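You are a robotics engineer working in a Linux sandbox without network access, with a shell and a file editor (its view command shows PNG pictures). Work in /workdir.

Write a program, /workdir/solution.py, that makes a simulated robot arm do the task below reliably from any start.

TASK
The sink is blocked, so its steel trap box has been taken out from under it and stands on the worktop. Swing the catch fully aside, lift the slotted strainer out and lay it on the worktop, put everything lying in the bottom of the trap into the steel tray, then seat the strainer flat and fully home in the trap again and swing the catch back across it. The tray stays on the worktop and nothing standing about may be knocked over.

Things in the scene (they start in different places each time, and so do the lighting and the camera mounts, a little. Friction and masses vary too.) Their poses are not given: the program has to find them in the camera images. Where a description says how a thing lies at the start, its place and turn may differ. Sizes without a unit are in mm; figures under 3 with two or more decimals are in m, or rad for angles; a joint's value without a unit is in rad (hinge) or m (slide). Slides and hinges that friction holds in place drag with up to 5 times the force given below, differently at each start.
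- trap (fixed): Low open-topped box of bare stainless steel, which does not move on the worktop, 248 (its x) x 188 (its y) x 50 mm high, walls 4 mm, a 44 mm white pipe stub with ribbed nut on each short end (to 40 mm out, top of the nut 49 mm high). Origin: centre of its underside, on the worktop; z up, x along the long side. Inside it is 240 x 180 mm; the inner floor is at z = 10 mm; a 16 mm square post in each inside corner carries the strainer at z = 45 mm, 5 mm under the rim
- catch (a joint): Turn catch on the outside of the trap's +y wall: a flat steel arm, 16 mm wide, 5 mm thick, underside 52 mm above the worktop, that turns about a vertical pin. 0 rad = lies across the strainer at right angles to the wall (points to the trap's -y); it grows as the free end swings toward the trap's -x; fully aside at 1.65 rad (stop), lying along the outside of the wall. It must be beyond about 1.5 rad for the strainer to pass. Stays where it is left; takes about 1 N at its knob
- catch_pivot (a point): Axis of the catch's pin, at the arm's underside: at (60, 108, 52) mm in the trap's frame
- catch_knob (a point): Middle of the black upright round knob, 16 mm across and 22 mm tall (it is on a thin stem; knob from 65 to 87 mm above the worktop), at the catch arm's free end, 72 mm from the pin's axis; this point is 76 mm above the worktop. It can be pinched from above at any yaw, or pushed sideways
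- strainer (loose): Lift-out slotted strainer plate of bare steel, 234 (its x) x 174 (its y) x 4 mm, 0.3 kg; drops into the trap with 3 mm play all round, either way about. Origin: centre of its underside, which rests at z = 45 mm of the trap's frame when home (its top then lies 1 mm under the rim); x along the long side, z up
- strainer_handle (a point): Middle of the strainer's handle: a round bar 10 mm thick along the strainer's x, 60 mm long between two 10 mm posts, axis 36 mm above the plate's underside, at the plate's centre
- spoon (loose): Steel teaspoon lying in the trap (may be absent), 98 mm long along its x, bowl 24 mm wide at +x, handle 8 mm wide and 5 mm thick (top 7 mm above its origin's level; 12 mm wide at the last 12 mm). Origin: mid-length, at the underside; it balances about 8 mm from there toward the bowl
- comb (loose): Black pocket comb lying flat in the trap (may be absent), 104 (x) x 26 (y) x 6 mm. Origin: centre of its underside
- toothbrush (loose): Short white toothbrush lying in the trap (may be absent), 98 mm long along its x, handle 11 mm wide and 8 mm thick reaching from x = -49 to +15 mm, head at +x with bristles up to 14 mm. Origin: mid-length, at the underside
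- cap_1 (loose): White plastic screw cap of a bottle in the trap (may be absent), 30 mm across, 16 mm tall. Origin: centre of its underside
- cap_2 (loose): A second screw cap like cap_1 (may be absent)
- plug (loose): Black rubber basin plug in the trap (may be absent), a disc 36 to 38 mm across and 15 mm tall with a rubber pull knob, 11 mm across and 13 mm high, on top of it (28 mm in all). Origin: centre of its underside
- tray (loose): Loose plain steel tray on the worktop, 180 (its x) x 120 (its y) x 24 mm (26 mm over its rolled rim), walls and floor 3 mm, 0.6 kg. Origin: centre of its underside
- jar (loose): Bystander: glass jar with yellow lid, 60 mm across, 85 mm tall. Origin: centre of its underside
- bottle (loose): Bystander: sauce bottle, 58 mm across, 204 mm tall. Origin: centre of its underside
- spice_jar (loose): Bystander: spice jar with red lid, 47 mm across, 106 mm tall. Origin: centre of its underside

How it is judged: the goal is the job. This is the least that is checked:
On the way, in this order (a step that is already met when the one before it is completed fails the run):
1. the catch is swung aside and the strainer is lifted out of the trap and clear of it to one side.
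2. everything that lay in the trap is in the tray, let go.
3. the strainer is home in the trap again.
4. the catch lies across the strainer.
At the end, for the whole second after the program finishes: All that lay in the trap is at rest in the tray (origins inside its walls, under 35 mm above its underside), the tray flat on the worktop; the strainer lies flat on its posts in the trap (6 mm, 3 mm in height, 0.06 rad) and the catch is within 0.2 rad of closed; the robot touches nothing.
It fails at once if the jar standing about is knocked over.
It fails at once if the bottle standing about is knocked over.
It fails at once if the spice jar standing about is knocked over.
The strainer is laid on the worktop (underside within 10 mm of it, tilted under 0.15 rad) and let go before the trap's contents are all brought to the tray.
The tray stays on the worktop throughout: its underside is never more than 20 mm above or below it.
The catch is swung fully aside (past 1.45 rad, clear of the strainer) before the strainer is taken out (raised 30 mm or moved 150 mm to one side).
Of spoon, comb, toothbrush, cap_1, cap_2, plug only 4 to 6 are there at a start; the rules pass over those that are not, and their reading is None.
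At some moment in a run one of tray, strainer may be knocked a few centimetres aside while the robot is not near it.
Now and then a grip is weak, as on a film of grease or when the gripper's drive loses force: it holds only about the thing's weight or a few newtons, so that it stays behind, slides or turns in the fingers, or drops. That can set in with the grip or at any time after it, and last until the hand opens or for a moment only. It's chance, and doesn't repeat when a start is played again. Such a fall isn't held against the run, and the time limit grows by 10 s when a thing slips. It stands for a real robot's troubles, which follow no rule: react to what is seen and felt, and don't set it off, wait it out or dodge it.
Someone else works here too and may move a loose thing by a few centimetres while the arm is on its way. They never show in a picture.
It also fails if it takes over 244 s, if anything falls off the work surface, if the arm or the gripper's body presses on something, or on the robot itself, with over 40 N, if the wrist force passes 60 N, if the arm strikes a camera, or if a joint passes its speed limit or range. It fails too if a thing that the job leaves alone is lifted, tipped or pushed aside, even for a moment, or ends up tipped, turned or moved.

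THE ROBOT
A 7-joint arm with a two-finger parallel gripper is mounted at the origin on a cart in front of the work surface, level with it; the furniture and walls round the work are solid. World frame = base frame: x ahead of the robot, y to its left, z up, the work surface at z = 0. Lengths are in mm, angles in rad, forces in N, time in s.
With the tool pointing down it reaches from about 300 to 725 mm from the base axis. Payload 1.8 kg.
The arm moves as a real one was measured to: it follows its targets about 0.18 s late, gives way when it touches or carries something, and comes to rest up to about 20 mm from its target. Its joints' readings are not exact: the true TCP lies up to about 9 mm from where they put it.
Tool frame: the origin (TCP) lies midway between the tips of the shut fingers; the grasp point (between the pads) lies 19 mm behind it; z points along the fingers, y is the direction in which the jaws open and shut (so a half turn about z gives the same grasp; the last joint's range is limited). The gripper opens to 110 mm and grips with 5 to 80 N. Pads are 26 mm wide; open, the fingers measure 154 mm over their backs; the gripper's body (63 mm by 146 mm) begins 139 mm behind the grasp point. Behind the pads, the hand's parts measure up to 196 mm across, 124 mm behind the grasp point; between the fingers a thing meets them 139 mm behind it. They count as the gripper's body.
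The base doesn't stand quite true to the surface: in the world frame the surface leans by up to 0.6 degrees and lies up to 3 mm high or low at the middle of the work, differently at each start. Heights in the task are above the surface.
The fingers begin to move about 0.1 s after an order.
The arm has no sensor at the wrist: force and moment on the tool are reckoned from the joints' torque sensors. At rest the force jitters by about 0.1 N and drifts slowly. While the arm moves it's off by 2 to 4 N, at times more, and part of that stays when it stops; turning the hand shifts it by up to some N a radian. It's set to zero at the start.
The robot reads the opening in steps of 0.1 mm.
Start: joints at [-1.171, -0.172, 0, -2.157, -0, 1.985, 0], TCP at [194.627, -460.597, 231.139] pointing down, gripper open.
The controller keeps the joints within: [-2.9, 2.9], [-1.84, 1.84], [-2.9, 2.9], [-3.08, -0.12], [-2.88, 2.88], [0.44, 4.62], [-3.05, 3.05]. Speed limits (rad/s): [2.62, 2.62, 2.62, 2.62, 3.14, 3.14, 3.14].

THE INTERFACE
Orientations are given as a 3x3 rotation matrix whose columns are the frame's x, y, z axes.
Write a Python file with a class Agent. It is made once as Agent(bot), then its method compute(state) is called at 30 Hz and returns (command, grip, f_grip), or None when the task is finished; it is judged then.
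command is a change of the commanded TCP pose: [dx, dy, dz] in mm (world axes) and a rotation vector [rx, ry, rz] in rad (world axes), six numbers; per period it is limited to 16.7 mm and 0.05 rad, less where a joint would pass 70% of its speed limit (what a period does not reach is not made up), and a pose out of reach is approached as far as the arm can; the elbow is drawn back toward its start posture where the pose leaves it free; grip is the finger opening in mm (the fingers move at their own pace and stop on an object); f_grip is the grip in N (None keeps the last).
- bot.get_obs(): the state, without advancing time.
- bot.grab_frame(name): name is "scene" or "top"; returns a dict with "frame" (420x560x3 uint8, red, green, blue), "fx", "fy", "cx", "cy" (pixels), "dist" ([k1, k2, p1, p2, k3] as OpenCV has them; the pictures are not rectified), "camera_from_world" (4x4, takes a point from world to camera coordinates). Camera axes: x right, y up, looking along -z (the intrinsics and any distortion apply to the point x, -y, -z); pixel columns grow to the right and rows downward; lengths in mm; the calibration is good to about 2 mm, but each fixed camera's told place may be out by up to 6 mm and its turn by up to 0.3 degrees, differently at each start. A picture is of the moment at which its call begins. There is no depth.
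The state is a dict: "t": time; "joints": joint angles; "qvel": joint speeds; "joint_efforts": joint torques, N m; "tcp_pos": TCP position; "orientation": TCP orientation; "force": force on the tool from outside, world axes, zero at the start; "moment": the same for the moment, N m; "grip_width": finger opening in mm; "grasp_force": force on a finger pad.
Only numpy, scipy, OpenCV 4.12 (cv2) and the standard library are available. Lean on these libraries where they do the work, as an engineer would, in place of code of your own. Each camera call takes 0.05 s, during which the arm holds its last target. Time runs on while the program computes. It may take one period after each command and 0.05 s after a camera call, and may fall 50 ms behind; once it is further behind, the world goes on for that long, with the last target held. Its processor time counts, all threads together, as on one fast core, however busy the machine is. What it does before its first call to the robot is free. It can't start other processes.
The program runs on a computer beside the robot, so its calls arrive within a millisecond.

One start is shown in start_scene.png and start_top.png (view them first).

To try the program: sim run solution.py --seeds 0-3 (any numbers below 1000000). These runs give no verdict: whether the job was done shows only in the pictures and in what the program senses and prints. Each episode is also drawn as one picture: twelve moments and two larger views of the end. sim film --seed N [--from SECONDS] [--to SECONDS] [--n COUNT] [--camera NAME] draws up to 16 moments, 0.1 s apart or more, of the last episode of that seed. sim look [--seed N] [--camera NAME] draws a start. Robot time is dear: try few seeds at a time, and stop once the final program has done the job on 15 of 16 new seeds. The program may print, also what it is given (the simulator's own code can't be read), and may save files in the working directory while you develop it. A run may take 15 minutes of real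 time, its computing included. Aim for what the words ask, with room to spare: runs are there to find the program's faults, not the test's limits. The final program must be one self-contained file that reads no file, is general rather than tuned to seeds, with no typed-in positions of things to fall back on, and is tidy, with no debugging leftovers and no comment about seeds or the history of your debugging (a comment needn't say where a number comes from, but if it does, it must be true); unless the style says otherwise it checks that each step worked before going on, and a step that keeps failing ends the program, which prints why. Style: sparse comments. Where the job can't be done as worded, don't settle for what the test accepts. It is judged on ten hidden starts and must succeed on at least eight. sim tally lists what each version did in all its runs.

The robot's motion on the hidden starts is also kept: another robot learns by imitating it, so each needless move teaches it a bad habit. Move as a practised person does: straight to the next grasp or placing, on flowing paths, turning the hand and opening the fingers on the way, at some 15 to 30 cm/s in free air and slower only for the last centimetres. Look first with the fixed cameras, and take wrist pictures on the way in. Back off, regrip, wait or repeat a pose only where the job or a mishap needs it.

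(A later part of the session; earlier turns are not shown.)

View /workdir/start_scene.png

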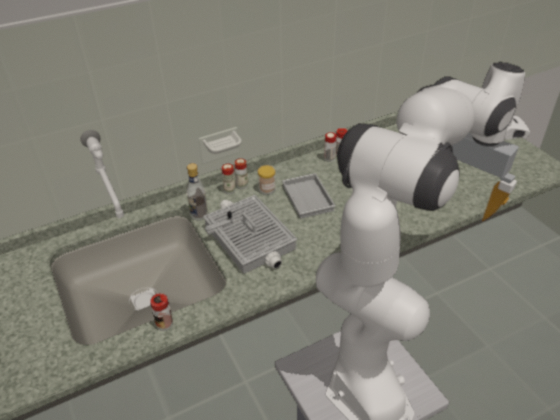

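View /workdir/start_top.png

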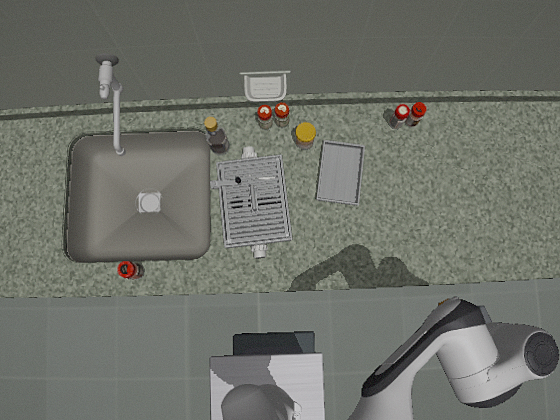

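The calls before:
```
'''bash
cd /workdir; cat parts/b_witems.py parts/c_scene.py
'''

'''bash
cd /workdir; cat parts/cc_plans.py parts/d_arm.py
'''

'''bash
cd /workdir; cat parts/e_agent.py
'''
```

```text
@dataclass(eq=False)
class Item:
    kind: str
    pose: np.ndarray  # x along its length
    length: float
    width: float
    floor: float  # the level it lies on
    whole: bool = True  # seen in full, with room round it

    @property
    def round(self):
        return self.length < 1.15 * self.width

    @property
    def long(self):
        return self.length > 65

    def cylinders(self):
        run = (self.length - self.width) / 2
        along = np.linspace(-run, run, int(run / 5) + 1)
        centres = to_world(self.pose, np.column_stack([along, 0 * along]))
        radii = np.where((self.kind == "spoon") & (along > 30), 12, self.width / 2)
        return np.column_stack([centres, radii, np.full(len(along), self.floor + ITEM_HEIGHT[self.kind])])


def ball(radius):
    return cv2.getStructuringElement(cv2.MORPH_ELLIPSE, (2 * radius + 1, 2 * radius + 1))


def split_shapes(mask, grid, disc):
    """Poses, lengths and widths of the patches in a mask; discs of that diameter are taken out first."""
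    mask = cv2.morphologyEx(mask.astype(np.uint8), cv2.MORPH_OPEN, ball(1))
    shapes = []
    while (depth := distance(mask) * grid.cell).max() > 0.41 * disc:
        cell = cv2.minMaxLoc(depth)[3]
        core = np.argwhere(depth > 0.5 * depth.max())[:, ::-1]
        centre = core[np.linalg.norm(core - cell, axis=1) * grid.cell < 0.5 * disc].mean(0)
        shapes.append((np.append(grid.world(centre), 0), disc, disc))
        cv2.circle(mask, np.round(centre).astype(int).tolist(), round((disc / 2 + 4) / grid.cell), 0, -1)
    count, labels = cv2.connectedComponents(cv2.dilate(mask, ball(2)))
    for label in range(1, count):
        points = grid.world(np.argwhere((labels == label) & (mask > 0))[:, ::-1])
        if len(points) * grid.cell ** 2 > 300:
            axis = np.linalg.eigh(np.cov(points.T))[1][:, 1]
            pose = np.append(points.mean(0), np.arctan2(axis[1], axis[0]))
            local = to_local(pose, points)
            length = np.ptp(local[:, 0]) + grid.cell
            pose[:2] = to_world(pose, [(local[:, 0].min() + local[:, 0].max()) / 2, 0])
            shapes.append((pose, length, max(len(points) * grid.cell ** 2 / length, 3.46 * local[:, 1].std())))
    return shapes


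def find_spoon(view, grid, usable, floor):
    """Steel on steel shows only by its outline: a ring with two thin dark lines leading off it."""
    shade = np.log(cv2.GaussianBlur(view.grey, (0, 0), 0.55) + 10)
    lines = view.rectify(cv2.morphologyEx(shade, cv2.MORPH_BLACKHAT, np.ones((3, 3))), grid, floor + 4)
    lines = np.clip(lines / 0.05 - 0.15, 0, 1) * usable
    radius = np.hypot(*np.mgrid[-9:10, -9:10]) * grid.cell
    ring = np.exp(-((radius - 9) / 1.5) ** 2)
    bowls = cv2.filter2D(lines, -1, ring / ring.sum(), borderType=cv2.BORDER_CONSTANT)
    cells = np.argwhere((bowls > 0.3) & (bowls > cv2.dilate(bowls, ball(4)) - 0.1))
    cells = cells[np.argsort(-bowls[tuple(cells.T)])[:30]]
    if not len(cells):
        return None
    yaws = np.arange(0, 2 * np.pi, 0.03)
    probes = np.array([x + 1j * y for y in (-5, 5, -13, 13) for x in range(-82, -14, 5)]) * np.exp(1j * yaws[:, None])
    probes = np.dstack([probes.real, probes.imag]) @ grid.axes / grid.cell ** 2
    seen = sample(lines, (cells[:, None, None, ::-1] + probes).reshape(len(cells), -1, 2))
    seen = seen.reshape(len(cells), len(yaws), 4, -1).mean(-1)
    rings = bowls[tuple(cells.T)]
    scores = rings[:, None] + 1.5 * (seen[..., :2].mean(-1) - seen[..., 2:].mean(-1))
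    i, j = np.unravel_index(scores.argmax(), scores.shape)
    DBG.append((rings[i], scores[i, j]))
    if rings[i] < 0.55 or scores[i, j] < 0.98:
        return None
    pose = np.append(grid.world(cells[i, ::-1]) - turn(yaws[j]) @ [37, 0], yaws[j])
    return Item("spoon", pose, *ITEM_SIZE["spoon"], floor)


def make_item(view, kind, pose, length, width, floor):
    """An item from a patch that was measured on the level 8 mm above its floor."""
    if length > 85:
        length, width = ITEM_SIZE[kind]
    place = view.cast(at_height(pose[:2], floor + 8), floor + ITEM_SEEN_AT[kind])
    return Item(kind, np.append(place, pose[2]), length, width, floor)


def find_items(view, grid, area, floor, black_level, steel_level):
    """The things lying on a steel floor, within `area` of the grid."""
    image = view.rectify(view.image, grid, floor + 8)
    bright = cv2.morphologyEx(cv2.GaussianBlur(image.max(-1), (0, 0), 0.8), cv2.MORPH_OPEN, ball(3))
    lit = max(steel_level, np.percentile(bright[area], 85))
    black = (bright < 0.73 * black_level + 0.27 * lit) & area
    black = cv2.morphologyEx(black.astype(np.uint8), cv2.MORPH_OPEN, ball(2))
    black = cv2.morphologyEx(black, cv2.MORPH_CLOSE, ball(2))

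    # White plastic differs from steel in tint, and where that is faint, in brightness.
    rest = area & (cv2.dilate(black, ball(3)) == 0)
    image = cv2.GaussianBlur(image, (0, 0), 1.4) + 3
    tint = np.log(image[..., ::2] / image[..., 1:2])
    glow = 0.15 * np.maximum(np.log(image.max(-1) / lit) - 0.06, 0)
    odd = np.linalg.norm(np.dstack([tint - np.median(tint[rest], axis=0), glow]), axis=-1) * rest
    white = odd > np.maximum(2.8 / np.minimum(bright + 1, 175), 0.5 * cv2.dilate(odd, ball(4)))

    items = [make_item(view, kinds[int(length > 60)], pose, length, width, floor)
             for mask, disc, kinds in ((black, 37, ("plug", "comb")), (white, 30, ("cap", "toothbrush")))
             for pose, length, width in split_shapes(mask, grid, disc)]
    usable = cv2.erode(area.astype(np.uint8), ball(2))
    for item in items:
        for x, y, radius, _ in item.cylinders():
            cv2.circle(usable, np.round(grid.cells([x, y])).astype(int).tolist(), round((radius + 7) / grid.cell), 0, -1)
    DBG.append((black, white, odd))
    spoon = find_spoon(view, grid, usable, floor)
    return items + [spoon] if spoon else items


DBG = []
class Scene:
    """What is known of the things on the worktop."""

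    def __init__(self, top, side):
        self.points = WORKTOP.points()
        reach = np.linalg.norm(self.points, axis=-1)
        near = (reach > 400) & (reach < 735) & (self.points[..., 0] > 350) & self.visible(top, WORKTOP, 0)
        blueness = cv2.medianBlur(top.rectify(top.blueness, WORKTOP, 0), 5)
        self.worktop_tint, steel_tint = np.percentile(blueness[near], [30, 93])
        self.contrast = steel_tint - self.worktop_tint
        self.bystanders = find_bystanders(top)

        steel = self.steel(top, RIM)
        trap = self.find_box(top, steel, "trap", TRAP, RIM)
        # Only one long side carries the catch's bracket.
        bracket = rectangle(np.append(PIVOT, 0), (10, 10))
        self.trap = max([trap, trap - [0, 0, np.pi]], key=lambda way: steel[WORKTOP.polygon(to_world(way, bracket))].mean())
        self.catch = find_knob(top, self.trap)
        if self.catch is None:
            raise Failure("the catch's knob was not found")
        self.tray = self.find_box(top, np.where(self.trap_patch(top, TRAY_RIM), -1, self.steel(top, TRAY_RIM)), "tray", TRAY, TRAY_RIM)
        self.free = self.bare_worktop(top) | self.patch(top, box(self.tray, np.add(TRAY, 24), 0, TRAY_RIM), 0)

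        self.strainer, self.parked = self.trap.copy(), False
        self.tray_sure = self.strainer_sure = True
        self.items, self.floor_checked = [], False
        self.in_tray = []  # in the tray's frame
        self.round_end = np.sign(to_local(self.tray, self.trap[:2])[0]) or 1
        self.strays_possible = False
        self.floor_grid = Grid(self.trap, np.add(TRAP, 2), 1.5)
        bright = top.image.max(-1)
        self.black_level = sample(bright, top.project(at_height(knob_place(self.trap, self.catch), KNOB_TOP))[None])[0, 0]
        self.steel_level = np.percentile(top.rectify(bright, Grid(self.trap, PLATE, 2), RIM), 75)

        # The scene camera is moved so that it agrees with the top camera about the trap.
        solid = box(self.trap, TRAP, 0, RIM, LIP)[None]
        across = side.across(solid[0].mean(0))
        shift, _, share = fit_outline(side, side.blueness, lambda s: solid + s @ across, [0, 0], [15, 15],
                                      0.4 * self.contrast, (9, 5, 2, 1.5), side.hidden)
        if share < 0.15:
            raise Failure("the scene camera does not show the trap")
        self.side_shift, self.first_side_view = shift @ across, side

    @staticmethod
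    def visible(view, grid, z):
        return view.rectify(view.hidden, grid, z, outside=1) == 0

    @staticmethod
    def patch(view, corners, z, grid=WORKTOP):
        """The cells of a grid at level z that a convex solid covers in the picture."""
        return grid.polygon(view.cast(corners, z))

    def trap_patch(self, view, z):
        stubs = box(self.trap, (TRAP[0] + 88, 52), 0, RIM)
        return self.patch(view, box(self.trap, np.add(TRAP, 12), 0, RIM), z) | self.patch(view, stubs, z)

    def steel(self, view, z):
        """On WORKTOP: 1 for steel, -1 for anything else, 0 where the arm is in the way."""
        level = (view.rectify(view.blueness, WORKTOP, z, outside=-9) - self.worktop_tint) / self.contrast
        level = cv2.morphologyEx(level, cv2.MORPH_CLOSE, np.ones((3, 3)))
        return np.clip((level - 0.58) * 5, -1, 1) * self.visible(view, WORKTOP, z)

    def bare_worktop(self, view):
        """On WORKTOP: where the speckled green surface shows."""
        image = view.rectify(view.image, WORKTOP, 0) + 3
        tint = cv2.blur(np.log(image[..., ::2] / image[..., 1:2]), (3, 3))
        shade = cv2.GaussianBlur(np.log(image[..., 1]), (0, 0), 0.8)
        speckle = cv2.blur(np.minimum(np.abs(shade - cv2.blur(shade, (7, 7))), 0.03), (9, 9))
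        alike = np.abs(tint[..., 1] - self.worktop_tint) < 0.3 * self.contrast
        alike &= np.abs(tint[..., 0] - np.median(tint[alike, 0])) < 0.04
        bare = alike & (speckle > 0.6 * np.median(speckle[alike])) & self.visible(view, WORKTOP, 0)
        return cv2.medianBlur(bare.astype(np.uint8), 5) > 0

    def fit_box(self, view, pose, size, bottom, top):
        feature, lip = view.blueness, LIP
        if size == PLATE:
            feature, lip = cv2.morphologyEx(feature, cv2.MORPH_CLOSE, np.ones((5, 5))), 0
        return fit_outline(view, feature, lambda p: box(p, size, bottom, top, lip)[None], pose, [8, 8, 0.08],
                           0.35 * self.contrast, (4, 2, 1.5), view.hidden)

    def find_box(self, view, evidence, name, size, top):
        pose, held = best_rectangle(evidence, size)
        pose, _, share = self.fit_box(view, pose, size, 0, top)
        if held < 0.6 or share < 0.35:
            raise Failure(f"the {name} was not found")
        return pose

    def refind(self, view, pose, size, top, other):
        """Where a steel thing lies now, whether it has moved, and whether enough shows to be sure."""
        evidence = self.steel(view, top) * self.free
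        evidence[self.trap_patch(view, top) | self.patch(view, other, top)] = 0
        there = evidence[WORKTOP.polygon(rectangle(pose, size))]
        gone = np.mean(there < -0.95) > 0.04
        rough, held = best_rectangle(evidence, size, pose, 250 if gone else 50)
        moved = gone or held - there.mean() > 0.06
        fitted, error, share = self.fit_box(view, rough if moved else pose, size, 0, top)
        sure = share > 0.3 and error[:2].max() < 1.2 and error[2] < 0.012
        if not (sure or moved):
            return pose, False, False
        return fitted, np.abs(rectangle(fitted, size) - rectangle(pose, size)).max() > 7, sure

    def track_tray(self, view):
        """Follows the tray; returns whether it has been moved."""
        self.tray, moved, sure = self.refind(view, self.tray, TRAY, TRAY_RIM, self.strainer_solid())
        self.tray_sure = sure or (self.tray_sure and not moved)
        self.strays_possible |= moved and bool(self.in_tray)
        if moved: print('tray moved', self.tray, sure)
        return moved

    def track_strainer(self, view):
        """Follows the strainer on the worktop; returns whether it has been moved."""
        tray = box(self.tray, np.add(TRAY, 12), 0, TRAY_RIM)
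        self.strainer, moved, sure = self.refind(view, self.strainer, PLATE, PLATE_THICK, tray)
        self.strainer_sure = sure or (self.strainer_sure and not moved)
        if moved: print('strainer moved', self.strainer, sure)
        return moved

    def strainer_solid(self):
        return box(self.strainer, np.add(PLATE, 12), 0, PLATE_THICK) if self.parked else box(self.trap, TRAP, 0, RIM)

    def find_fallen_strainer(self, view, near):
        level = RIM if rectangle_gap(to_local(self.trap, near[:2]), TRAP) < 0 else TRAY_RIM
        evidence = self.steel(view, level)
        evidence[self.trap_patch(view, level) | self.patch(view, box(self.tray, np.add(TRAY, 10), 0, TRAY_RIM), level)] = 0
        self.strainer = best_rectangle(evidence, PLATE, near)[0]
        self.parked = self.gap_round_strainer(self.strainer) > 2
        if self.parked:
            self.track_strainer(view)

    def lean(self, pose):
        """How far the handle is carried sideways if the strainer leans on the trap's rim."""
        local = to_local(self.trap, pose[:2])
        away = turn(self.trap[2]) @ (local - np.clip(local, -np.divide(TRAP, 2) + 6, np.divide(TRAP, 2) - 6))
        beyond = np.linalg.norm(away)
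        half = np.abs(away @ turn(pose[2])) @ PLATE / 2 / beyond
        return 36 * RIM / (beyond + half) * away / beyond if beyond < half else np.zeros(2)

    def gap_round_strainer(self, pose):
        rims = np.vstack([walls(self.trap, TRAP, RIM), walls(self.tray, TRAY, TRAY_RIM), self.stubs()])
        return (rectangle_gap(to_local(pose, rims[:, :2]), PLATE) - rims[:, 2]).min()

    def stubs(self):
        return np.array([[*to_world(self.trap, [side * (TRAP[0] / 2 + 20), 0]), 23, RIM] for side in (-1, 1)])

    def fixtures(self):
        """The trap, its catch and the tray, as upright cylinders."""
        posts = np.column_stack([to_world(self.trap, POSTS), np.tile([11, SEAT], (4, 1))])
        knob = [*knob_place(self.trap, self.catch), KNOB / 2, KNOB_TOP]
        return np.vstack([walls(self.trap, TRAP, RIM), posts, self.stubs(), knob, walls(self.tray, TRAY, TRAY_RIM)])

    def parking_place(self):
        """A pose for the strainer: clear of everything, on the worktop, in reach and close by."""
        _, labels, stats, _ = cv2.connectedComponentsWithStats(self.free.astype(np.uint8))
        surface = WORKTOP.polygon(self.points[labels == 1 + stats[1:, cv2.CC_STAT_AREA].argmax()])
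        near_edge = cv2.erode(surface.astype(np.uint8), np.ones((7, 7))) == 0
        room = distance(self.free | near_edge) * WORKTOP.cell
        room = np.minimum(room, rectangle_gap(to_local(self.tray, self.points), np.add(TRAY, 4 * LIP)))
        for x, y, radius, _ in self.bystanders:
            room = np.minimum(room, np.hypot(self.points[..., 0] - x, self.points[..., 1] - y) - radius - 15)
        inside = (distance(surface) - distance(~surface) - 1) * WORKTOP.cell
        worth = np.dstack([np.interp(room, [0, 12, 25, 60], [-300, -50, -12, 0]),
                           np.interp(inside, [-60, -25, 0, 30], [-300, -45, -12, 0])]).astype(np.float32)
        best = -200, None
        for change in np.linspace(-np.pi / 2, np.pi / 2, 17):
            yaw = self.trap[2] + change
            grid = Grid(np.append(self.trap[:2], yaw), (1400, 1400), 6)
            turned = cv2.warpAffine(worth, grid.warp(WORKTOP), grid.shape, flags=cv2.WARP_INVERSE_MAP, borderValue=(-300, -300))
            score = cv2.erode(turned, np.ones((PLATE[1] // 6 + 2, PLATE[0] // 6 + 2))).sum(-1)
            cells = np.argwhere(score > best[0])
            places = grid.world(cells[:, ::-1])
            score = (score[tuple(cells.T)] - 6 * abs(change) - 0.03 * np.linalg.norm(places - self.trap[:2], axis=1)
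                     + np.interp(np.linalg.norm(places, axis=1), [350, 420, 700, 740, 770, 785], [-300, 0, 0, -10, -28, -300]))
            if len(score) and score.max() > best[0]:
                best = score.max(), np.append(places[score.argmax()], yaw)
        if best[1] is None:
            raise Failure("there is no room on the worktop for the strainer")
        return best[1]

    def survey(self, view):
        """Brings the list of things still to be fetched up to date, as far as the view allows."""
        grid, level = self.floor_grid, FLOOR + 8
        floor = self.patch(view, at_height(rectangle(self.trap, np.subtract(TRAP_INSIDE, 4)), FLOOR), level, grid)
        floor &= self.patch(view, at_height(rectangle(self.trap, np.subtract(TRAP_INSIDE, 6)), RIM), level, grid)
        for post in to_world(self.trap, POSTS):
            floor &= ~self.patch(view, box(np.append(post, self.trap[2]), (20, 20), FLOOR, SEAT), level, grid)
        area = floor & self.visible(view, grid, level)
        self.floor_checked |= area.sum() > 0.985 * floor.sum()
        found = self.find_strays(view) if self.strays_possible else []
        if area.sum() > 0.15 * floor.sum():
            found += find_items(view, grid, area, FLOOR, self.black_level, self.steel_level)

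        def in_view(item):
            corners = rectangle(item.pose, (item.length + 8, item.width + 8))
            rim = np.vstack([np.linspace(a, b, 6) for a, b in zip(corners, np.roll(corners, 1, 0))])
            return not sample(view.hidden, view.project(at_height(rim, item.floor + 8))[None]).any()

        def same(a, b):
            return a.kind == b.kind == "spoon" or np.linalg.norm(a.pose[:2] - b.pose[:2]) < 25

        for item in found:
            item.whole = in_view(item)
        # A spoon can fade in a shadow, so it is not struck off for not showing.
        kept = [old for old in self.items if old.whole and (old.kind == "spoon" or not in_view(old))
                and not any(new.whole and same(new, old) for new in found)]
        self.items = kept + [new for new in found if not any(same(new, old) for old in kept)]

    def find_in_tray(self, view, kind):
        """Notes a thing of that kind in the tray beyond those put there; returns whether there is one."""
        grid = Grid(self.tray, TRAY, 1.5)
        area = self.patch(view, at_height(rectangle(self.tray, np.subtract(TRAY, 12)), TRAY_RIM), TRAY_FLOOR + 8, grid)
        area &= self.patch(view, at_height(rectangle(self.tray, np.subtract(TRAY, 8)), TRAY_FLOOR), TRAY_FLOOR + 8, grid)
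        area &= self.visible(view, grid, TRAY_FLOOR + 8)
        if area.mean() < 0.4:
            return False
        known = [item for item in self.in_tray if item.kind == kind]
        found = [replace(item, pose=np.append(to_local(self.tray, item.pose[:2]), item.pose[2] - self.tray[2]))
                 for item in find_items(view, grid, area, TRAY_FLOOR, self.black_level, self.steel_level) if item.kind == kind]
        if len(found) > len(known):
            self.in_tray = [item for item in self.in_tray if item.kind != kind] + found
        return len(found) > len(known)

    def find_strays(self, view):
        """Things that have fallen on the worktop round the trap and the tray."""
        grid = Grid(np.append((self.trap[:2] + self.tray[:2]) / 2, 0), (600, 800), 2)
        area = cv2.erode(self.free.astype(np.uint8), np.ones((3, 3)))
        area = cv2.warpAffine(area, grid.warp(WORKTOP), grid.shape[::-1], flags=cv2.WARP_INVERSE_MAP) > 0
        area &= self.visible(view, grid, 8) & ~self.patch(view, self.strainer_solid(), 8, grid)
        area &= ~self.patch(view, box(self.tray, np.add(TRAY, 14), 0, TRAY_RIM), 8, grid)
        catch = np.array([*to_world(self.trap, PIVOT - [CATCH_ARM / 2, 0]), self.trap[2]])
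        area &= ~self.patch(view, box(catch, (CATCH_ARM + 36, 44), RIM - 10, KNOB_TOP), 8, grid)
        bright = cv2.morphologyEx(view.rectify(view.image.max(-1), grid, 8), cv2.MORPH_OPEN, ball(2))
        level = (view.rectify(view.blueness, grid, 8) - self.worktop_tint) / self.contrast
        black = (cv2.blur(bright, (3, 3)) < 1.25 * self.black_level + 8) & (cv2.blur(level, (5, 5)) > 0.27)
        black = cv2.morphologyEx(black.astype(np.uint8), cv2.MORPH_CLOSE, ball(3))
        pale = (cv2.blur(level, (3, 3)) > 0.33) & (cv2.dilate(black, ball(3)) == 0)
        return [make_item(view, kinds[int(length > 60)], pose, length, width, 0)
                for mask, disc, kinds in ((black > 0, 37, ("plug", "comb")), (pale, 30, ("cap", "toothbrush")))
                for pose, length, width in split_shapes(mask & area, grid, disc)
                if 24 < length < 115 and (7 if length > 60 else 14) < width < 42]

    def strainer_in_hand(self, view, expected):
        """Where the carried strainer's centre is, from its far edges in the scene camera, or None."""
        def solid(shift):
            place = np.append(to_world(expected, shift[:2]), expected[3])
            return box(place, PLATE, expected[2] + shift[2], expected[2] + shift[2] + PLATE_THICK)[None]

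        feature = cv2.morphologyEx(view.blueness, cv2.MORPH_CLOSE, np.ones((3, 3)))
        shift, error, share = fit_outline(view, feature, solid, [0, 0, 0], [15, 1.5, 3], 0.4 * self.contrast, (8, 4, 2, 1.5), view.hidden)
        DBG.append((shift, error, share))
        return shift if share > 0.1 and error[0] < 4 else None
```

```text
@dataclass
class Grasp:
    item: Item
    pose: np.ndarray
    opening: float
    room: float


def cylinders_of(items):
    return np.vstack([np.zeros((0, 4))] + [item.cylinders() for item in items])


def nearby(cylinders, place, reach):
    return cylinders[np.linalg.norm(cylinders[:, :2] - place[:2], axis=1) < reach]


def plan_grasp(scene, item, hand):
    """The grasp with room enough for the fingers that needs least turning."""
    if item.long:
        centre = 5 if item.kind == "spoon" else 0
        options = [(centre + shift, 0) for shift in (0, -10, -20, -30) + (() if centre else (10, 20, 30))]
    else:
        options = [(0, change) for change in (np.arange(0, np.pi, np.pi / 16) if item.round else [0])]
    places = to_world(item.pose, [[along, 0] for along, _ in options])
    yaws = [reachable_yaw(item.pose[2] + change, hand[3], item.pose) for _, change in options]
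    poses = np.column_stack([at_height(places, item.floor + grip_height(item)), yaws])
    cost = 1.2 * np.abs(poses[:, 3] - hand[3]) + 0.12 * np.abs([along - options[0][0] for along, _ in options])
    low = nearby(np.vstack([scene.fixtures(), cylinders_of([i for i in scene.items if i is not item])]), item.pose, 110)
    best = -np.inf, None
    for play in (9, 7, 5):
        opening = item.width + 2 * play
        room = np.minimum(clearance(poses, opening, low).min(1, initial=50),
                          clearance(poses, opening, scene.bystanders).min(1, initial=50) - 8)
        score = 2 * np.minimum(room, play) + np.minimum(room, 0) + play - cost
        if score.max() > best[0]:
            best = score.max(), Grasp(item, poses[score.argmax()], opening, room[score.argmax()])
    return best[1]


def grip_height(item):
    """Flat things are taken with the fingertips on the floor."""
    return 0 if item.long else 4


def plan_placing(scene, grasp, opening):
    """Where the item is to lie and the hand to be, in the tray's frame.

    Long things lie side by side along the tray, the others in a row across its nearer end.
    """
    item, tray = grasp.item, scene.tray
    end = scene.round_end
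    if item.long:
        spots = [(-24 * end, y, abs(y) * (0.25 if item.kind == "comb" else -0.25)) for y in (0, -31, 31, -35, 35)]
        turns = [0]
    else:
        spots = [(x * end, y, abs(y) * (0.1 if item.kind == "plug" else -0.1)) for x in (50, 56) for y in (0, -35, 35)]
        turns = np.arange(0, np.pi, np.pi / 8)
    along = to_local(np.append(grasp.pose[:2], grasp.pose[3]), item.pose[:2])[0]
    rim, others = walls(np.zeros(3), TRAY, TRAY_RIM), cylinders_of(scene.in_tray)
    lying, hands, costs = [], [], []
    for x, y, cost in spots:
        for change in turns:
            yaw = reachable_yaw(tray[2] + change, grasp.pose[3], tray) - tray[2]
            lying.append(replace(item, pose=np.array([x, y, yaw + item.pose[2] - grasp.pose[3]]), floor=TRAY_FLOOR))
            hands.append([x - along * np.cos(yaw), y - along * np.sin(yaw), TRAY_FLOOR + grip_height(item) + 1.5, yaw])
            body = lying[-1].cylinders()
            apart = np.linalg.norm(body[:, None, :2] - others[:, :2], axis=-1) - body[:, 2:3] - others[:, 2]
            costs.append(cost + 2.5 * abs(yaw + tray[2] - grasp.pose[3]) - 2 * apart.min(initial=3))
    hands = np.array(hands)
    bystanders = np.column_stack([to_local(tray, scene.bystanders[:, :2]), scene.bystanders[:, 2:]])
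    room = np.min([clearance(hands, opening, rim).min(1), clearance(hands, opening, others).min(1, initial=50) + 3,
                   clearance(hands, opening, bystanders).min(1, initial=50) - 12], axis=0)
    best = np.argmax(np.minimum(room, 7) - costs)
    return lying[best], hands[best]


UP = np.array([0, 0, 1, 0])
SPEED, LIFT_SPEED, CREEP, TURN_SPEED = 280, 220, 28, 1.2


class Stroke:
    """One smooth move. The hand follows the sum of overlapping strokes, which rounds the corners."""

    def __init__(self, delta, cruise, ramp, start=0.0, curve=None):
        self.delta, self.cruise, self.ramp, self.start = np.asarray(delta, float), max(cruise, 0.05), ramp, start
        self.curve = curve

    @property
    def end(self):
        return self.start + self.cruise + self.ramp

    def progress(self, t):
        def run(t):
            rising = np.clip(t, 0, self.ramp)
            return (rising - np.sin(np.pi * rising / self.ramp) * self.ramp / np.pi) / 2 + np.maximum(t - self.ramp, 0)
        return (run(t - self.start) - run(t - self.start - self.cruise)) / self.cruise

    def at(self, t):
        return self.curve(self.progress(t)) if self.curve else self.progress(t)[:, None] * self.delta

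    def time_to(self, length):
        """How long after its start the stroke has covered that many mm."""
        t = np.linspace(self.start, self.end, 40)
        return np.interp(length, self.progress(t) * np.linalg.norm(self.delta[:3]), t) - self.start


def straight(delta, speed, start=0.0):
    length = np.linalg.norm(delta[:3])
    least = np.sqrt(length / 800)
    return Stroke(delta, max(length / speed, abs(delta[3]) / TURN_SPEED, least), np.clip(least, 0.25, 0.5), start)


def arch(start, goal, height, leave, arrive, speed=SPEED):
    """Up, across and down; the hand goes sideways only above the levels `leave` and `arrive`."""
    height = max(height, goal[2])
    up = straight(UP * max(height - start[2], 0), LIFT_SPEED)
    across = straight((goal - start) * (1 - UP), speed)
    down = straight(UP * (goal[2] - max(height, start[2])), LIFT_SPEED)
    if leave > start[2]:
        across.start = max(up.time_to(leave - start[2]) - across.time_to(2), 0)
    arrived = across.end - across.time_to(1.5)
    down.start = max(arrived - down.time_to(max(height, start[2]) - arrive), up.end - up.ramp / 2)
    return [up, across, down]


def trace(start, strokes):
    t = np.arange(0, max(stroke.end for stroke in strokes) + 0.06, 0.06)
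    return start + sum(stroke.at(t) for stroke in strokes)


class Arm:
    """Makes the lagging, springy arm follow the planned strokes: feedforward plus PID feedback."""

    # The arm's response, fitted to recorded moves; in mm, rad, N and s.
    DELAY = 0.113
    HAND_STIFFNESS, HAND_DAMPING = np.repeat([0.4, 21e3], 3), np.repeat([0.031, 2.65e3], 3)
    JOINT_STIFFNESS = np.array([60, 49, 65, 37, 51, 38, 12]) * 1e3
    JOINT_DAMPING = np.array([11.5, 9.6, 8.9, 7.8, 4.1, 3.2, 1.2]) * 1e3
    JOINT_FRICTION = np.array([0.57, 1.38, 0.55, 1.2, 1.1, 0.83, 0.6]) * 1e3
    MASS_OVER_STIFFNESS = np.array([0.012, 0.012, 0.0135, 0, 0, 0])

    STEP = 0.05
    KP, KI, KD = np.repeat([0.3, 0.1], 3), 2.2, np.repeat([0.1, 0], 3)
    MOST_BIAS = np.repeat([25, 0.08], 3)

    def __init__(self, state):
        self.state = state
        self.base = np.append(state["tcp_pos"], np.arctan2(*state["orientation"][1::-1, 0]))
        self.offset = np.zeros(4)  # the arm's readings minus the world
        self.strokes = []
        self.bias = np.zeros(6)
        self.firm = np.eye(3)  # the directions in which errors are corrected; in the others the hand yields
        self.sent = self.base[:3].copy(), Rotation.from_matrix(state["orientation"])
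        self.sent_at = state["t"]

    @property
    def t(self):
        return self.state["t"]

    @property
    def soon(self):
        return self.t + self.DELAY + self.STEP

    @property
    def end(self):
        return max([stroke.end for stroke in self.strokes], default=self.t)

    @property
    def goal(self):
        return self.base + sum(stroke.delta for stroke in self.strokes) - self.offset

    @property
    def pose(self):
        yaw = nearest_turn(np.arctan2(*self.state["orientation"][1::-1, 0]), self.planned([self.t])[0, 3])
        return np.append(self.state["tcp_pos"], yaw) - self.offset

    def planned(self, times):
        return sum((stroke.at(np.array(times)) for stroke in self.strokes), np.tile(self.base, (len(times), 1)))

    def follow(self, *strokes):
        for stroke in strokes:
            stroke.start += self.soon
        self.strokes += strokes

    def nudge(self, change, duration=0.35):
        self.follow(Stroke(change, duration / 2, duration / 2))

    def halt(self, everywhere=False):
        """Drops the plan where the hand has come up against something, below it or anywhere."""
        self.base, self.strokes = self.planned([self.t])[0], []
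        axes = slice(0 if everywhere else 2, 3)
        self.base[axes] = self.state["tcp_pos"][axes]

    def brake(self):
        """Drops the plan in mid-air, coming to rest gently."""
        before, after = self.planned([self.soon - 0.02, self.soon])
        run_out = Stroke((after - before) / 0.02, 1, 0.3, self.soon - 1)
        self.base, self.strokes = after - run_out.at(np.array([self.soon]))[0], [run_out]

    def recalibrate(self, offset):
        change = np.append(offset, 0) - self.offset
        self.offset = self.offset + change
        self.nudge(change)

    def command(self):
        for stroke in [stroke for stroke in self.strokes if stroke.end < self.t]:
            self.base = self.base + stroke.delta
            self.strokes.remove(stroke)
        ahead = self.t + self.DELAY
        was, now, before, middle, after = np.insert(self.planned(
            [self.t - 0.01, self.t, ahead - self.STEP, ahead, ahead + self.STEP]), 3, [[0], [0]], axis=1)
        velocity, acceleration = (after - before) / (2 * self.STEP), (after - 2 * middle + before) / self.STEP ** 2
        frames = link_frames(self.state["joints"])
        tip, flange = jacobian(frames, self.state["tcp_pos"]), jacobian(frames, (frames[6] @ [0, 0, 128, 1])[:3])

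        tilt = Rotation.from_matrix(pointing_down(now[5]) @ self.state["orientation"].T).as_rotvec()
        error = np.append(self.firm @ (now[:3] - self.state["tcp_pos"]), tilt)
        error = np.clip(error, -self.MOST_BIAS / 2, self.MOST_BIAS / 2)
        self.bias = np.clip(self.bias + self.KI * error * min(self.t - self.sent_at, 0.07), -self.MOST_BIAS, self.MOST_BIAS)
        push = self.bias + self.KP * error + self.KD * ((now - was) / 0.01 - tip @ self.state["qvel"])

        stiffness = flange.T * self.HAND_STIFFNESS @ flange + np.diag(self.JOINT_STIFFNESS)
        damping = flange.T * self.HAND_DAMPING @ flange + np.diag(self.JOINT_DAMPING)
        inverse = np.linalg.pinv(tip)
        drag = damping @ inverse @ velocity + self.JOINT_FRICTION * np.tanh(inverse @ (velocity + 6 * error) / 0.04)
        push += tip @ np.linalg.solve(stiffness, drag) + self.MASS_OVER_STIFFNESS * acceleration

        move = middle[:3] + push[:3] - self.sent[0]
        spin = (Rotation.from_rotvec(push[3:]) * Rotation.from_matrix(pointing_down(middle[5])) * self.sent[1].inv()).as_rotvec()
        move /= max(1, np.linalg.norm(move) / 16.5)
        spin /= max(1, np.linalg.norm(spin) / 0.049)
        self.sent, self.sent_at = (self.sent[0] + move, Rotation.from_rotvec(spin) * self.sent[1]), self.t
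        return np.append(move, spin)
```

```text
LEVEL = np.diag([1.0, 1.0, 0.0])
KNOB_OPENING, BAR_OPENING = 44, 46
KNOB_FORCE, BAR_FORCE, ITEM_FORCE = 8, 50, 20
PLATE_TOP = SEAT + PLATE_THICK
EMPTY = 1.2  # the fingers give a little, so a thing reads some millimetres thinner than it is


class Agent:
    def __init__(self, bot):
        self.bot = bot
        self.arm = Arm(bot.get_obs())
        self.scene = None
        self.opening, self.grip_force = 110, ITEM_FORCE
        self.holding = None  # the finger opening under which the thing held counts as lost
        self.offset_information = np.diag(1 / np.array([10.0, 10.0, 3.0]) ** 2)
        self.offset_evidence = self.offset_information @ [0, 0, 0]
        self.sighted = self.touched = False
        # Away from the trap the arm's and the camera's measures drift apart; the parked strainer shows how.
        self.stretch, self.slope, self.laid_at = 1 + 0j, np.zeros(2), None
        self.job = self.do_job()

    def compute(self, state):
        self.arm.state = state
        try:
            next(self.job)
        except StopIteration:
            return None
        except Failure as failure:
            print("Stopped:", failure)
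            return None
        return self.arm.command(), self.opening, self.grip_force

    # The job

    def do_job(self):
        self.scene = Scene(self.look("top"), self.look("scene"))
        self.park = self.scene.parking_place()
        yield from self.persist("open the catch", self.open_catch)
        yield from self.persist("lay the strainer on the worktop", self.take_strainer_out)
        while True:
            yield from self.empty_trap()
            if (yield from self.persist("seat the strainer", self.put_strainer_back, tries=6)):
                break
        yield from self.persist("close the catch", self.close_catch)

    def persist(self, purpose, step, tries=4):
        for _ in range(tries):
            try:
                return (yield from step())
            except Mishap as mishap:
                reason = mishap
                print(f"{self.arm.t:.1f} s, while trying to {purpose}: {mishap}")
                self.holding = None
        raise Failure(f"could not {purpose}: {reason}")

    # The catch

    def open_catch(self):
        reached = yield from self.swing_catch(CATCH_ASIDE)
        if reached < 1.55:
            yield from self.find_catch()
            raise Mishap("the catch stopped short")

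    def close_catch(self):
        yield from self.swing_catch(-0.03)
        yield from self.find_catch()
        if abs(self.scene.catch) > 0.14:
            raise Mishap(f"the catch stands at {self.scene.catch:.2f} rad")

    def find_catch(self):
        """Lifts the hand off the knob and sees where it stands."""
        self.opening = KNOB_OPENING
        yield from self.rise(KNOB_TOP + 55)
        angle = find_knob(self.look("scene"), self.scene.trap)
        if angle is None:
            yield from self.stand_aside(self.scene.trap)
            angle = find_knob(self.look("top"), self.scene.trap)
        if angle is None:
            raise Failure("the catch's knob cannot be seen")
        self.scene.catch = angle

    def swing_catch(self, angle):
        """Pinches the knob and leads it round; returns the angle to which the hand took it."""
        scene, arm = self.scene, self.arm
        begin, grip_z = scene.catch, KNOB_MIDDLE - 12
        arc = knob_place(scene.trap, np.linspace(begin, angle, 12))
        yaws = reachable_yaw(scene.trap[2], arm.goal[3], arc[0]) + np.array([0, -0.4, 0.4, -0.8, 0.8, -1.2, 1.2])
        yaw = max(yaws, key=lambda yaw: clearance([[*p, grip_z, yaw] for p in arc], KNOB_OPENING, scene.bystanders).min(initial=18))
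        self.opening = KNOB_OPENING
        _, across, down = self.travel([*arc[0], grip_z, yaw], 112, 98, KNOB_TOP + (8 if self.sighted else 20))
        if not self.sighted:
            yield from self.until(across.end - 0.3)
            if not self.sight_fingers(1.5):
                arm.brake()
                yield from self.rise(KNOB_TOP + 45)
                self.sight_fingers(1.5)
                raise Mishap("the fingers did not show on the way to the knob")
        try:
            if (yield from self.lower(down)):
                raise Mishap("the fingers came down on the catch")
            if not KNOB - 4.5 < (yield from self.close(KNOB_FORCE)) < KNOB + 3:
                raise Mishap("the knob was missed")

            def curve(share):
                return np.pad(knob_place(scene.trap, begin + share * (angle - begin)) - arc[0], ((0, 0), (0, 2)))

            swing = Stroke(np.append(arc[-1] - arc[0], [0, 0]), abs(angle - begin) * CATCH_ARM / 110, 0.4, curve=curve)
            arm.follow(swing)
            self.holding, jaw = KNOB / 2, pointing_down(yaw)[:, 1]
            while arm.t < swing.end:
                lever = (arm.pose[:2] - to_world(scene.trap, PIVOT)) / CATCH_ARM
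                arm.firm = np.eye(3) - np.outer(jaw, jaw) * min((jaw[:2] @ lever) ** 2, 1)
                yield from self.tick()
        except Mishap:
            yield from self.release(KNOB_OPENING)
            yield from self.find_catch()
            raise
        scene.catch = np.arctan2(*(PIVOT - to_local(scene.trap, arm.pose[:2])))
        print('knob', self.width, to_local(scene.trap, arm.pose[:2]), scene.catch, arm.offset)
        yield from self.release(KNOB_OPENING)
        return scene.catch

    # The strainer

    def grip_strainer(self):
        """Feels for the plate with the fingertips and grips the handle just above it.

        Returns the plate's underside as a pose in the hand's frame, and whether the plate is level.
        """
        scene, arm = self.scene, self.arm
        pose = scene.strainer.copy()
        beyond = rectangle_gap(to_local(scene.trap, pose[:2]), TRAP)
        level = scene.parked or beyond < -5
        highest, lowest = (PLATE_THICK + 8, -6) if scene.parked else (PLATE_TOP + 9, PLATE_TOP - 12)
        if not level:
            highest, lowest = PLATE_TOP + 20, -4
            pose[:2] += scene.lean(pose)
        aim = self.aimed([*pose[:2], highest, reachable_yaw(pose[2], arm.goal[3], pose)])
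        opening = BAR_OPENING if level else BAR_OPENING + 10
        leave = min(arm.goal[2] + 34, 98)
        up, across, down = self.travel(aim, max(highest + 48, leave + 10), leave, highest + 38, opening=opening)
        yield from self.until(up.start + up.time_to(25))
        self.opening = opening
        if not self.touched:
            yield from self.until(across.end - 0.1)
            self.sight_fingers(0.8)
        elif scene.parked:
            yield from self.until(across.start + 0.2)
            if scene.track_strainer(self.look("top")):
                arm.brake()
                raise Mishap("the strainer has been moved")
        if not (yield from self.lower(down, highest - lowest)):
            raise Mishap("the strainer was not under the fingers")
        if arm.pose[2] > aim[2] + 8:
            raise Mishap("the fingers came down on the strainer's handle")
        print('touch', arm.pose, aim)
        if not self.touched:
            self.learn_offset(np.eye(3)[2:], [arm.state["tcp_pos"][2] - PLATE_TOP], 0.3)
            self.touched = True
        plate = arm.pose[2] - PLATE_THICK
        arm.nudge(UP * (plate + PLATE_THICK + 1.5 - arm.goal[2]), 0.3)
        yield from self.until(arm.end - 0.2)
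        self.opening = 0
        view = self.look("top")
        if not EMPTY < (yield from self.close(BAR_FORCE)) < BAR + 4:
            raise Mishap("the strainer's handle was missed")
        self.holding = EMPTY
        along = to_local(np.append(arm.pose[:2], arm.pose[3]), aim[:2])[0]
        print('bar', self.width, along, arm.offset)
        return np.array([along, plate - arm.pose[2]]), level, view

    def hand_for(self, plate, underside, held):
        """The hand's pose that brings the strainer to a pose and height."""
        yaw = reachable_yaw(plate[2], self.arm.goal[3], plate)
        return np.array([*(plate[:2] - turn(yaw) @ [held[0], 0]), underside - held[1], yaw])

    def lose_strainer(self):
        """Lets go after a mishap and finds out how the strainer lies."""
        scene, arm = self.scene, self.arm
        near = scene.strainer if self.holding is None else arm.pose[[0, 1, 3]]
        stayed = self.holding is not None and np.linalg.norm(near[:2] - scene.strainer[:2]) < 8
        yield from self.release(BAR_OPENING)
        if not stayed:
            yield from self.stand_aside(near)
            view = self.look("top")
            scene.find_fallen_strainer(view, near)
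            scene.track_tray(view)
            print('fallen', near, scene.strainer, scene.parked)

    def take_strainer_out(self):
        scene, arm = self.scene, self.arm
        if scene.parked:
            yield from self.stand_aside(scene.trap)
            return
        try:
            held, level, view = yield from self.grip_strainer()
            if scene.track_tray(view):
                self.park = scene.parking_place()
            yield from self.lay_strainer(held, level)
        except Mishap:
            yield from self.lose_strainer()
            raise

    def lay_strainer(self, held, level):
        scene, arm = self.scene, self.arm
        hang = 0 if level else 45
        for _ in range(3):
            goal = self.hand_for(self.park, 9 + hang, held)
            _, across, down = self.travel(goal, RIM + 32 + hang, RIM + 20 + hang, TRAY_RIM + 14 + hang, load=PLATE, speed=250)
            yield from self.until(down.start - 0.25)
            if scene.track_tray(self.look("top")) and scene.gap_round_strainer(self.park) < 15:
                arm.brake()
                yield from self.until(arm.end)
                self.park = scene.parking_place()
                continue
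            if not level:
                yield from self.until(down.start)
                self.grip_force = 10
            yield from self.lower(down, 19 + hang, firmly=not level)
            underside = arm.pose[2] + held[1]
            print('laid', underside)
            if underside < 9:
                scene.strainer = np.append(to_world(arm.pose, [held[0], 0]), arm.pose[3])
                scene.parked, scene.strainer_sure = True, False
                if level:
                    self.laid_at = scene.strainer.copy()
                    away = scene.strainer[:2] - scene.trap[:2]
                    self.slope = underside * away / (away @ away + 100 ** 2)
                yield from self.release(BAR_OPENING, wait=False)
                return
            self.grip_force = BAR_FORCE
            yield from self.stand_aside(self.park, load=PLATE)
            scene.track_tray(self.look("top"))
            self.park = scene.parking_place()
        raise Mishap("the strainer will not lie flat")

    def put_strainer_back(self):
        """Returns False if, at the last look, something is still to be fetched."""
        scene, arm = self.scene, self.arm
        if not scene.parked and rectangle_gap(to_local(scene.trap, scene.strainer[:2]), TRAP) > -5:
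            yield from self.take_strainer_out()
        if scene.parked and not scene.strainer_sure:
            yield from self.search(scene.strainer)
        try:
            held, _, view = yield from self.grip_strainer()
            if scene.parked:
                scene.survey(view)
                if any(item.whole for item in scene.items):
                    yield from self.release(BAR_OPENING)
                    return False
            yield from self.seat_strainer(held)
        except Mishap:
            yield from self.lose_strainer()
            raise
        scene.strainer, scene.parked = scene.trap.copy(), False
        return True

    def seat_strainer(self, held):
        scene, arm = self.scene, self.arm
        goal = self.hand_for(scene.trap, RIM + 7, held)
        _, across, down = self.travel(goal, RIM + 50, max(RIM + 15, arm.goal[2] + 12) if not scene.parked else TRAY_RIM + 20, RIM + 40, load=PLATE, speed=250)
        yield from self.until(max(across.end - 0.25, down.start))
        view = self.look("scene")
        hand = np.append(view.state["tcp_pos"] - arm.offset[:3], arm.pose[3])
        shift = scene.strainer_in_hand(view, np.array([*to_world(hand, [held[0], 0]), hand[2] + held[1], hand[3]]))
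        print('inhand', DBG[-1], hand)
        if shift is not None and abs(shift[0]) > 5:
            arm.nudge(np.append(turn(goal[3]) @ [-shift[0], 0], [0, 0]), 0.5)
        yield from self.lower(down, 20)

        def proud():
            return arm.pose[2] + held[1] - SEAT

        print('seat', proud(), to_local(scene.trap, arm.pose[:2]))
        if proud() > 2.8:
            yield from self.feel_for_seat(proud)
        sure = abs(proud()) < 2.8
        yield from self.release(BAR_OPENING)
        if not sure:
            yield from self.until(arm.t + 0.2)
            settle = Stroke(np.zeros(4), 0.05, 0.05)
            arm.follow(settle)
            yield from self.lower(settle, max(arm.pose[2] - PLATE_TOP, 0) + 8)
            if abs(arm.pose[2] - PLATE_TOP) > 2:
                raise Mishap("the strainer is not home")

    def feel_for_seat(self, proud):
        """Slides the strainer in a widening circle, pressing lightly, until it drops in."""
        arm = self.arm
        first = proud()

        def curve(share):
            radius, angle = 9 * np.sqrt(np.clip(share, 0, 1)), 15 * np.sqrt(np.clip(share, 0, 1))
            return np.column_stack([radius * np.cos(angle), radius * np.sin(angle), 0 * share, 0 * share])

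        spiral = Stroke(curve(np.ones(1))[0], 3.2, 0.4, curve=curve)
        arm.nudge(UP * -8, 0.3)
        arm.follow(spiral)
        while arm.t < spiral.end and proud() > max(1.8, first - 3.8):
            yield from self.tick()
        arm.halt(everywhere=True)
        print('felt', first, proud(), to_local(self.scene.trap, arm.pose[:2]))

    # The trap's contents

    def empty_trap(self):
        scene = self.scene
        scene.survey(self.look("top"))
        for _ in range(8):
            if not (yield from self.persist("bring a thing to the tray", self.fetch_next, tries=5)):
                return
        raise Failure("things keep turning up outside the tray")

    def fetch_next(self):
        """Brings one thing to the tray; returns False if none is left."""
        scene, arm = self.scene, self.arm
        print('items', arm.t, [(i.kind, round(i.length), round(i.width), i.whole, to_local(scene.trap, i.pose[:2]).round()) for i in scene.items], [np.round(d, 2) for d in DBG[-1:] if len(d) == 2], scene.floor_checked)
        if not any(item.whole for item in scene.items) and (scene.items or not scene.floor_checked):
            yield from self.search(scene.items[0].pose if scene.items else scene.trap)
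        grasps = [plan_grasp(scene, item, arm.goal) for item in scene.items if item.whole]
        if not grasps:
            return False
        grasp = max(grasps, key=lambda g: min(g.room, 5) + 2 * (g.item.kind == "plug") - abs(g.pose[3] - arm.goal[3]))
        item = grasp.item
        print('grasp', item.kind, grasp.pose, grasp.opening, round(grasp.room, 1))
        scene.items.remove(item)
        try:
            yield from self.pick(grasp)
            yield from self.place(grasp)
        except Mishap:
            yield from self.find_again(grasp)
            raise
        scene.survey(self.look("top"))
        return True

    def find_again(self, grasp):
        """Lets go after a mishap and looks for the thing, from both sides if need be."""
        scene, item = self.scene, grasp.item
        carried, place, count = self.holding is not None, self.arm.pose, len(scene.items)
        yield from self.release(grasp.opening)
        scene.strays_possible |= carried
        scene.floor_checked = False
        for spot in (place, scene.tray, scene.trap):
            view = yield from self.search(spot)
            if not carried or len(scene.items) > count or scene.find_in_tray(view, item.kind):
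                return
        if rectangle_gap(to_local(scene.tray, place[:2]), TRAY) > 0:
            raise Failure(f"the {item.kind} fell and cannot be seen")

    def search(self, place):
        yield from self.stand_aside(place)
        view = self.look("top")
        self.watch_worktop(view)
        self.scene.survey(view)
        return view

    def pick(self, grasp):
        arm, item = self.arm, grasp.item
        creep = 6 if item.long else 3
        goal = self.aimed(grasp.pose + UP * creep)
        up, _, down = self.travel(goal, RIM + 25, max(arm.goal[2], 0) + 42 if arm.goal[2] < 20 else RIM + 12, RIM + 10, opening=grasp.opening)
        yield from self.until(up.start + up.time_to(28))
        self.opening = grasp.opening
        yield from self.lower(down, creep + (6 if item.long else 0))
        print('  down', arm.pose - goal + UP * creep)
        if arm.pose[2] > goal[2] + (-1 if item.long else 2):
            raise Mishap(f"the fingers came down on something by the {item.kind}")
        self.opening, self.grip_force = 0, ITEM_FORCE
        view = self.look("top")
        width = yield from self.close(ITEM_FORCE)
        print('  width', width, arm.state['grasp_force'])
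        if width < EMPTY:
            raise Mishap(f"the {item.kind} was missed")
        self.holding = EMPTY
        self.lift_view = view

    def place(self, grasp):
        scene, arm, item = self.scene, self.arm, grasp.item
        opening = self.width + 12
        self.watch_worktop(self.lift_view)
        load = item.length, item.width
        for _ in range(4):
            if not scene.tray_sure:
                yield from self.stand_aside(scene.tray, load)
                scene.track_tray(self.look("top"))
            lying, hand = plan_placing(scene, grasp, opening)
            goal = self.aimed([*to_world(scene.tray, hand[:2]), hand[2] + 6, hand[3] + scene.tray[2]])
            _, across, down = self.travel(goal, RIM + 25, RIM + 12, TRAY_RIM + 12, load=load)
            yield from self.until(across.start + 0.3)
            if scene.track_tray(self.look("top")):
                arm.brake()
                continue
            yield from self.lower(down, 6)
            short = arm.pose[2] - goal[2] + 6
            print('  placed', hand, short)
            if short < 15:
                scene.in_tray.append(lying)
                yield from self.release(opening, wait=False)
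                return
            scene.in_tray.append(replace(lying, kind="obstacle"))
            scene.tray_sure = False
        raise Mishap(f"the {item.kind} would not go into the tray")

    # Seeing

    def look(self, camera):
        state = self.bot.get_obs()
        view = View(self.bot.grab_frame(camera), state)
        if camera == "scene" and self.scene:
            view.eye = view.eye - self.scene.side_shift
        self.arm.state = self.bot.get_obs()
        return view

    def watch_worktop(self, view):
        """Follows the tray and the parked strainer, either of which may get knocked."""
        scene = self.scene
        scene.track_tray(view)
        scene.track_strainer(view)
        if scene.strainer_sure and self.laid_at is not None:
            by_arm, by_camera = (complex(*(pose[:2] - scene.trap[:2])) for pose in (self.laid_at, scene.strainer))
            print('stretch', self.laid_at, scene.strainer)
            if abs(by_arm - by_camera) < 5 + 0.02 * abs(by_camera):
                self.stretch = by_arm / by_camera
            self.laid_at = None

    def aimed(self, pose):
        """The pose to ask of the arm so that it comes to a place seen by the top camera."""
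        away = np.subtract(pose[:2], self.scene.trap[:2])
        place = complex(*away) * self.stretch
        return np.array([*(self.scene.trap[:2] + [place.real, place.imag]), pose[2] + self.slope @ away, pose[3]])

    def learn_offset(self, directions, values, spread):
        self.offset_information += directions.T @ directions / spread ** 2
        self.offset_evidence += directions.T @ values / spread ** 2
        self.arm.recalibrate(np.linalg.solve(self.offset_information, self.offset_evidence))

    def sight_fingers(self, spread):
        seen = finger_shift(self.look("scene"), self.scene.first_side_view)
        self.arm.state = self.bot.get_obs()
        if seen:
            self.learn_offset(seen[0], -seen[1], spread)
            self.sighted = True
        return bool(seen)

    # Moving

    @property
    def width(self):
        return self.arm.state["grip_width"]

    def tick(self):
        """Lets one period pass, minding the load and the way."""
        arm = self.arm
        yield
        if self.holding is not None and self.width < self.holding:
            arm.brake()
            raise Mishap("it slipped out of the fingers")
        if np.linalg.norm(arm.planned([arm.t])[0, :3] - arm.state["tcp_pos"]) > 24:
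            arm.halt(everywhere=True)
            raise Mishap("the hand was held up")

    def until(self, time):
        while self.arm.t < time:
            yield from self.tick()

    def travel(self, goal, height, leave, arrive, load=None, opening=None, speed=SPEED):
        """Sets off on the lowest arch that passes everything; returns its three strokes."""
        arm, scene = self.arm, self.scene
        start, goal = arm.goal, np.array(goal, float)
        opening = opening or (self.width if load else self.opening)
        obstacles = np.vstack([scene.bystanders, scene.fixtures()])
        wanted = np.where(np.arange(len(obstacles)) < len(scene.bystanders), 22, 9)
        wanted = np.minimum(wanted, clearance([start, goal], opening, obstacles, load).min(0) - 2)
        best = -np.inf, None
        for rise, steep in [(0, 0), (0, 12), (20, 0), (20, 25), (40, 0), (40, 45), (65, 30), (65, 70), (100, 100), (150, 150)]:
            strokes = arch(start, goal, height + rise, leave + steep, arrive + steep, speed)
            spare = (clearance(trace(start, strokes), opening, obstacles, load) - wanted).min()
            if spare > best[0] + 1:
                best = spare, strokes
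            if spare >= 0:
                break
        arm.state = self.bot.get_obs()
        arm.firm = np.eye(3)
        arm.follow(*best[1])
        return best[1]

    def rise(self, height):
        arm = self.arm
        arm.firm = np.eye(3)
        arm.follow(straight(UP * max(height - arm.goal[2], 0), LIFT_SPEED))
        yield from self.until(arm.end)

    def stand_aside(self, place, load=None):
        """Moves the arm out of the top camera's view of a place."""
        arm = self.arm
        bearing = np.arctan2(place[1], place[0])
        bearing += 0.6 if place[1] < min(self.scene.trap[1] - 170, -230) else -0.68
        spot = 540 * np.array([np.cos(bearing), np.sin(bearing)])
        yaw = np.clip(arm.goal[3], bearing - 2.5, bearing + 2.5)
        height = max(arm.goal[2], 125)
        self.travel([*spot, height, yaw], height, min(arm.goal[2] + 60, 110), 0, load)
        yield from self.until(arm.end - 0.15)

    def lower(self, down, further=0, firmly=False):
        """Sees a descent through and carries it on slowly; returns whether something stopped it."""
        arm = self.arm
        if further:
            arm.follow(Stroke(-UP * further, further / CREEP, 0.25, max(down.end - 0.3 - arm.soon, 0)))
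        yield from self.until(down.start + 0.15)
        forces, heights = [], []
        while arm.t < arm.end - 0.1:
            forces.append(arm.state["force"][2])
            heights.append(arm.state["tcp_pos"][2])
            behind = heights[-1] - arm.planned([arm.t])[0, 2]
            pressed = forces[-1] - np.percentile(forces, 40)
            stalled = len(heights) > 3 and heights[-4] - heights[-1] < 0.45 and behind > 1.2
            if pressed > (16 if firmly else 8) or (stalled and pressed > 2.5 and not firmly):
                arm.halt()
                arm.firm = LEVEL
                return True
            yield from self.tick()
        return False

    def close(self, force):
        """Shuts the fingers, the hand yielding to what they meet; returns the width they stop at."""
        arm = self.arm
        self.opening, self.grip_force = 0, force
        arm.firm = np.zeros((3, 3))
        began, widths = arm.t, [self.width]
        while arm.t < began + 1.2:
            yield
            widths.append(self.width)
            if widths[0] - self.width > 3 and np.ptp(widths[-3:]) < 0.5:
                break
        return self.width

    def release(self, opening, wait=True):
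        self.opening, self.holding = opening, None
        yield
        if wait:
            yield from self.until(self.arm.t + 0.07)
```

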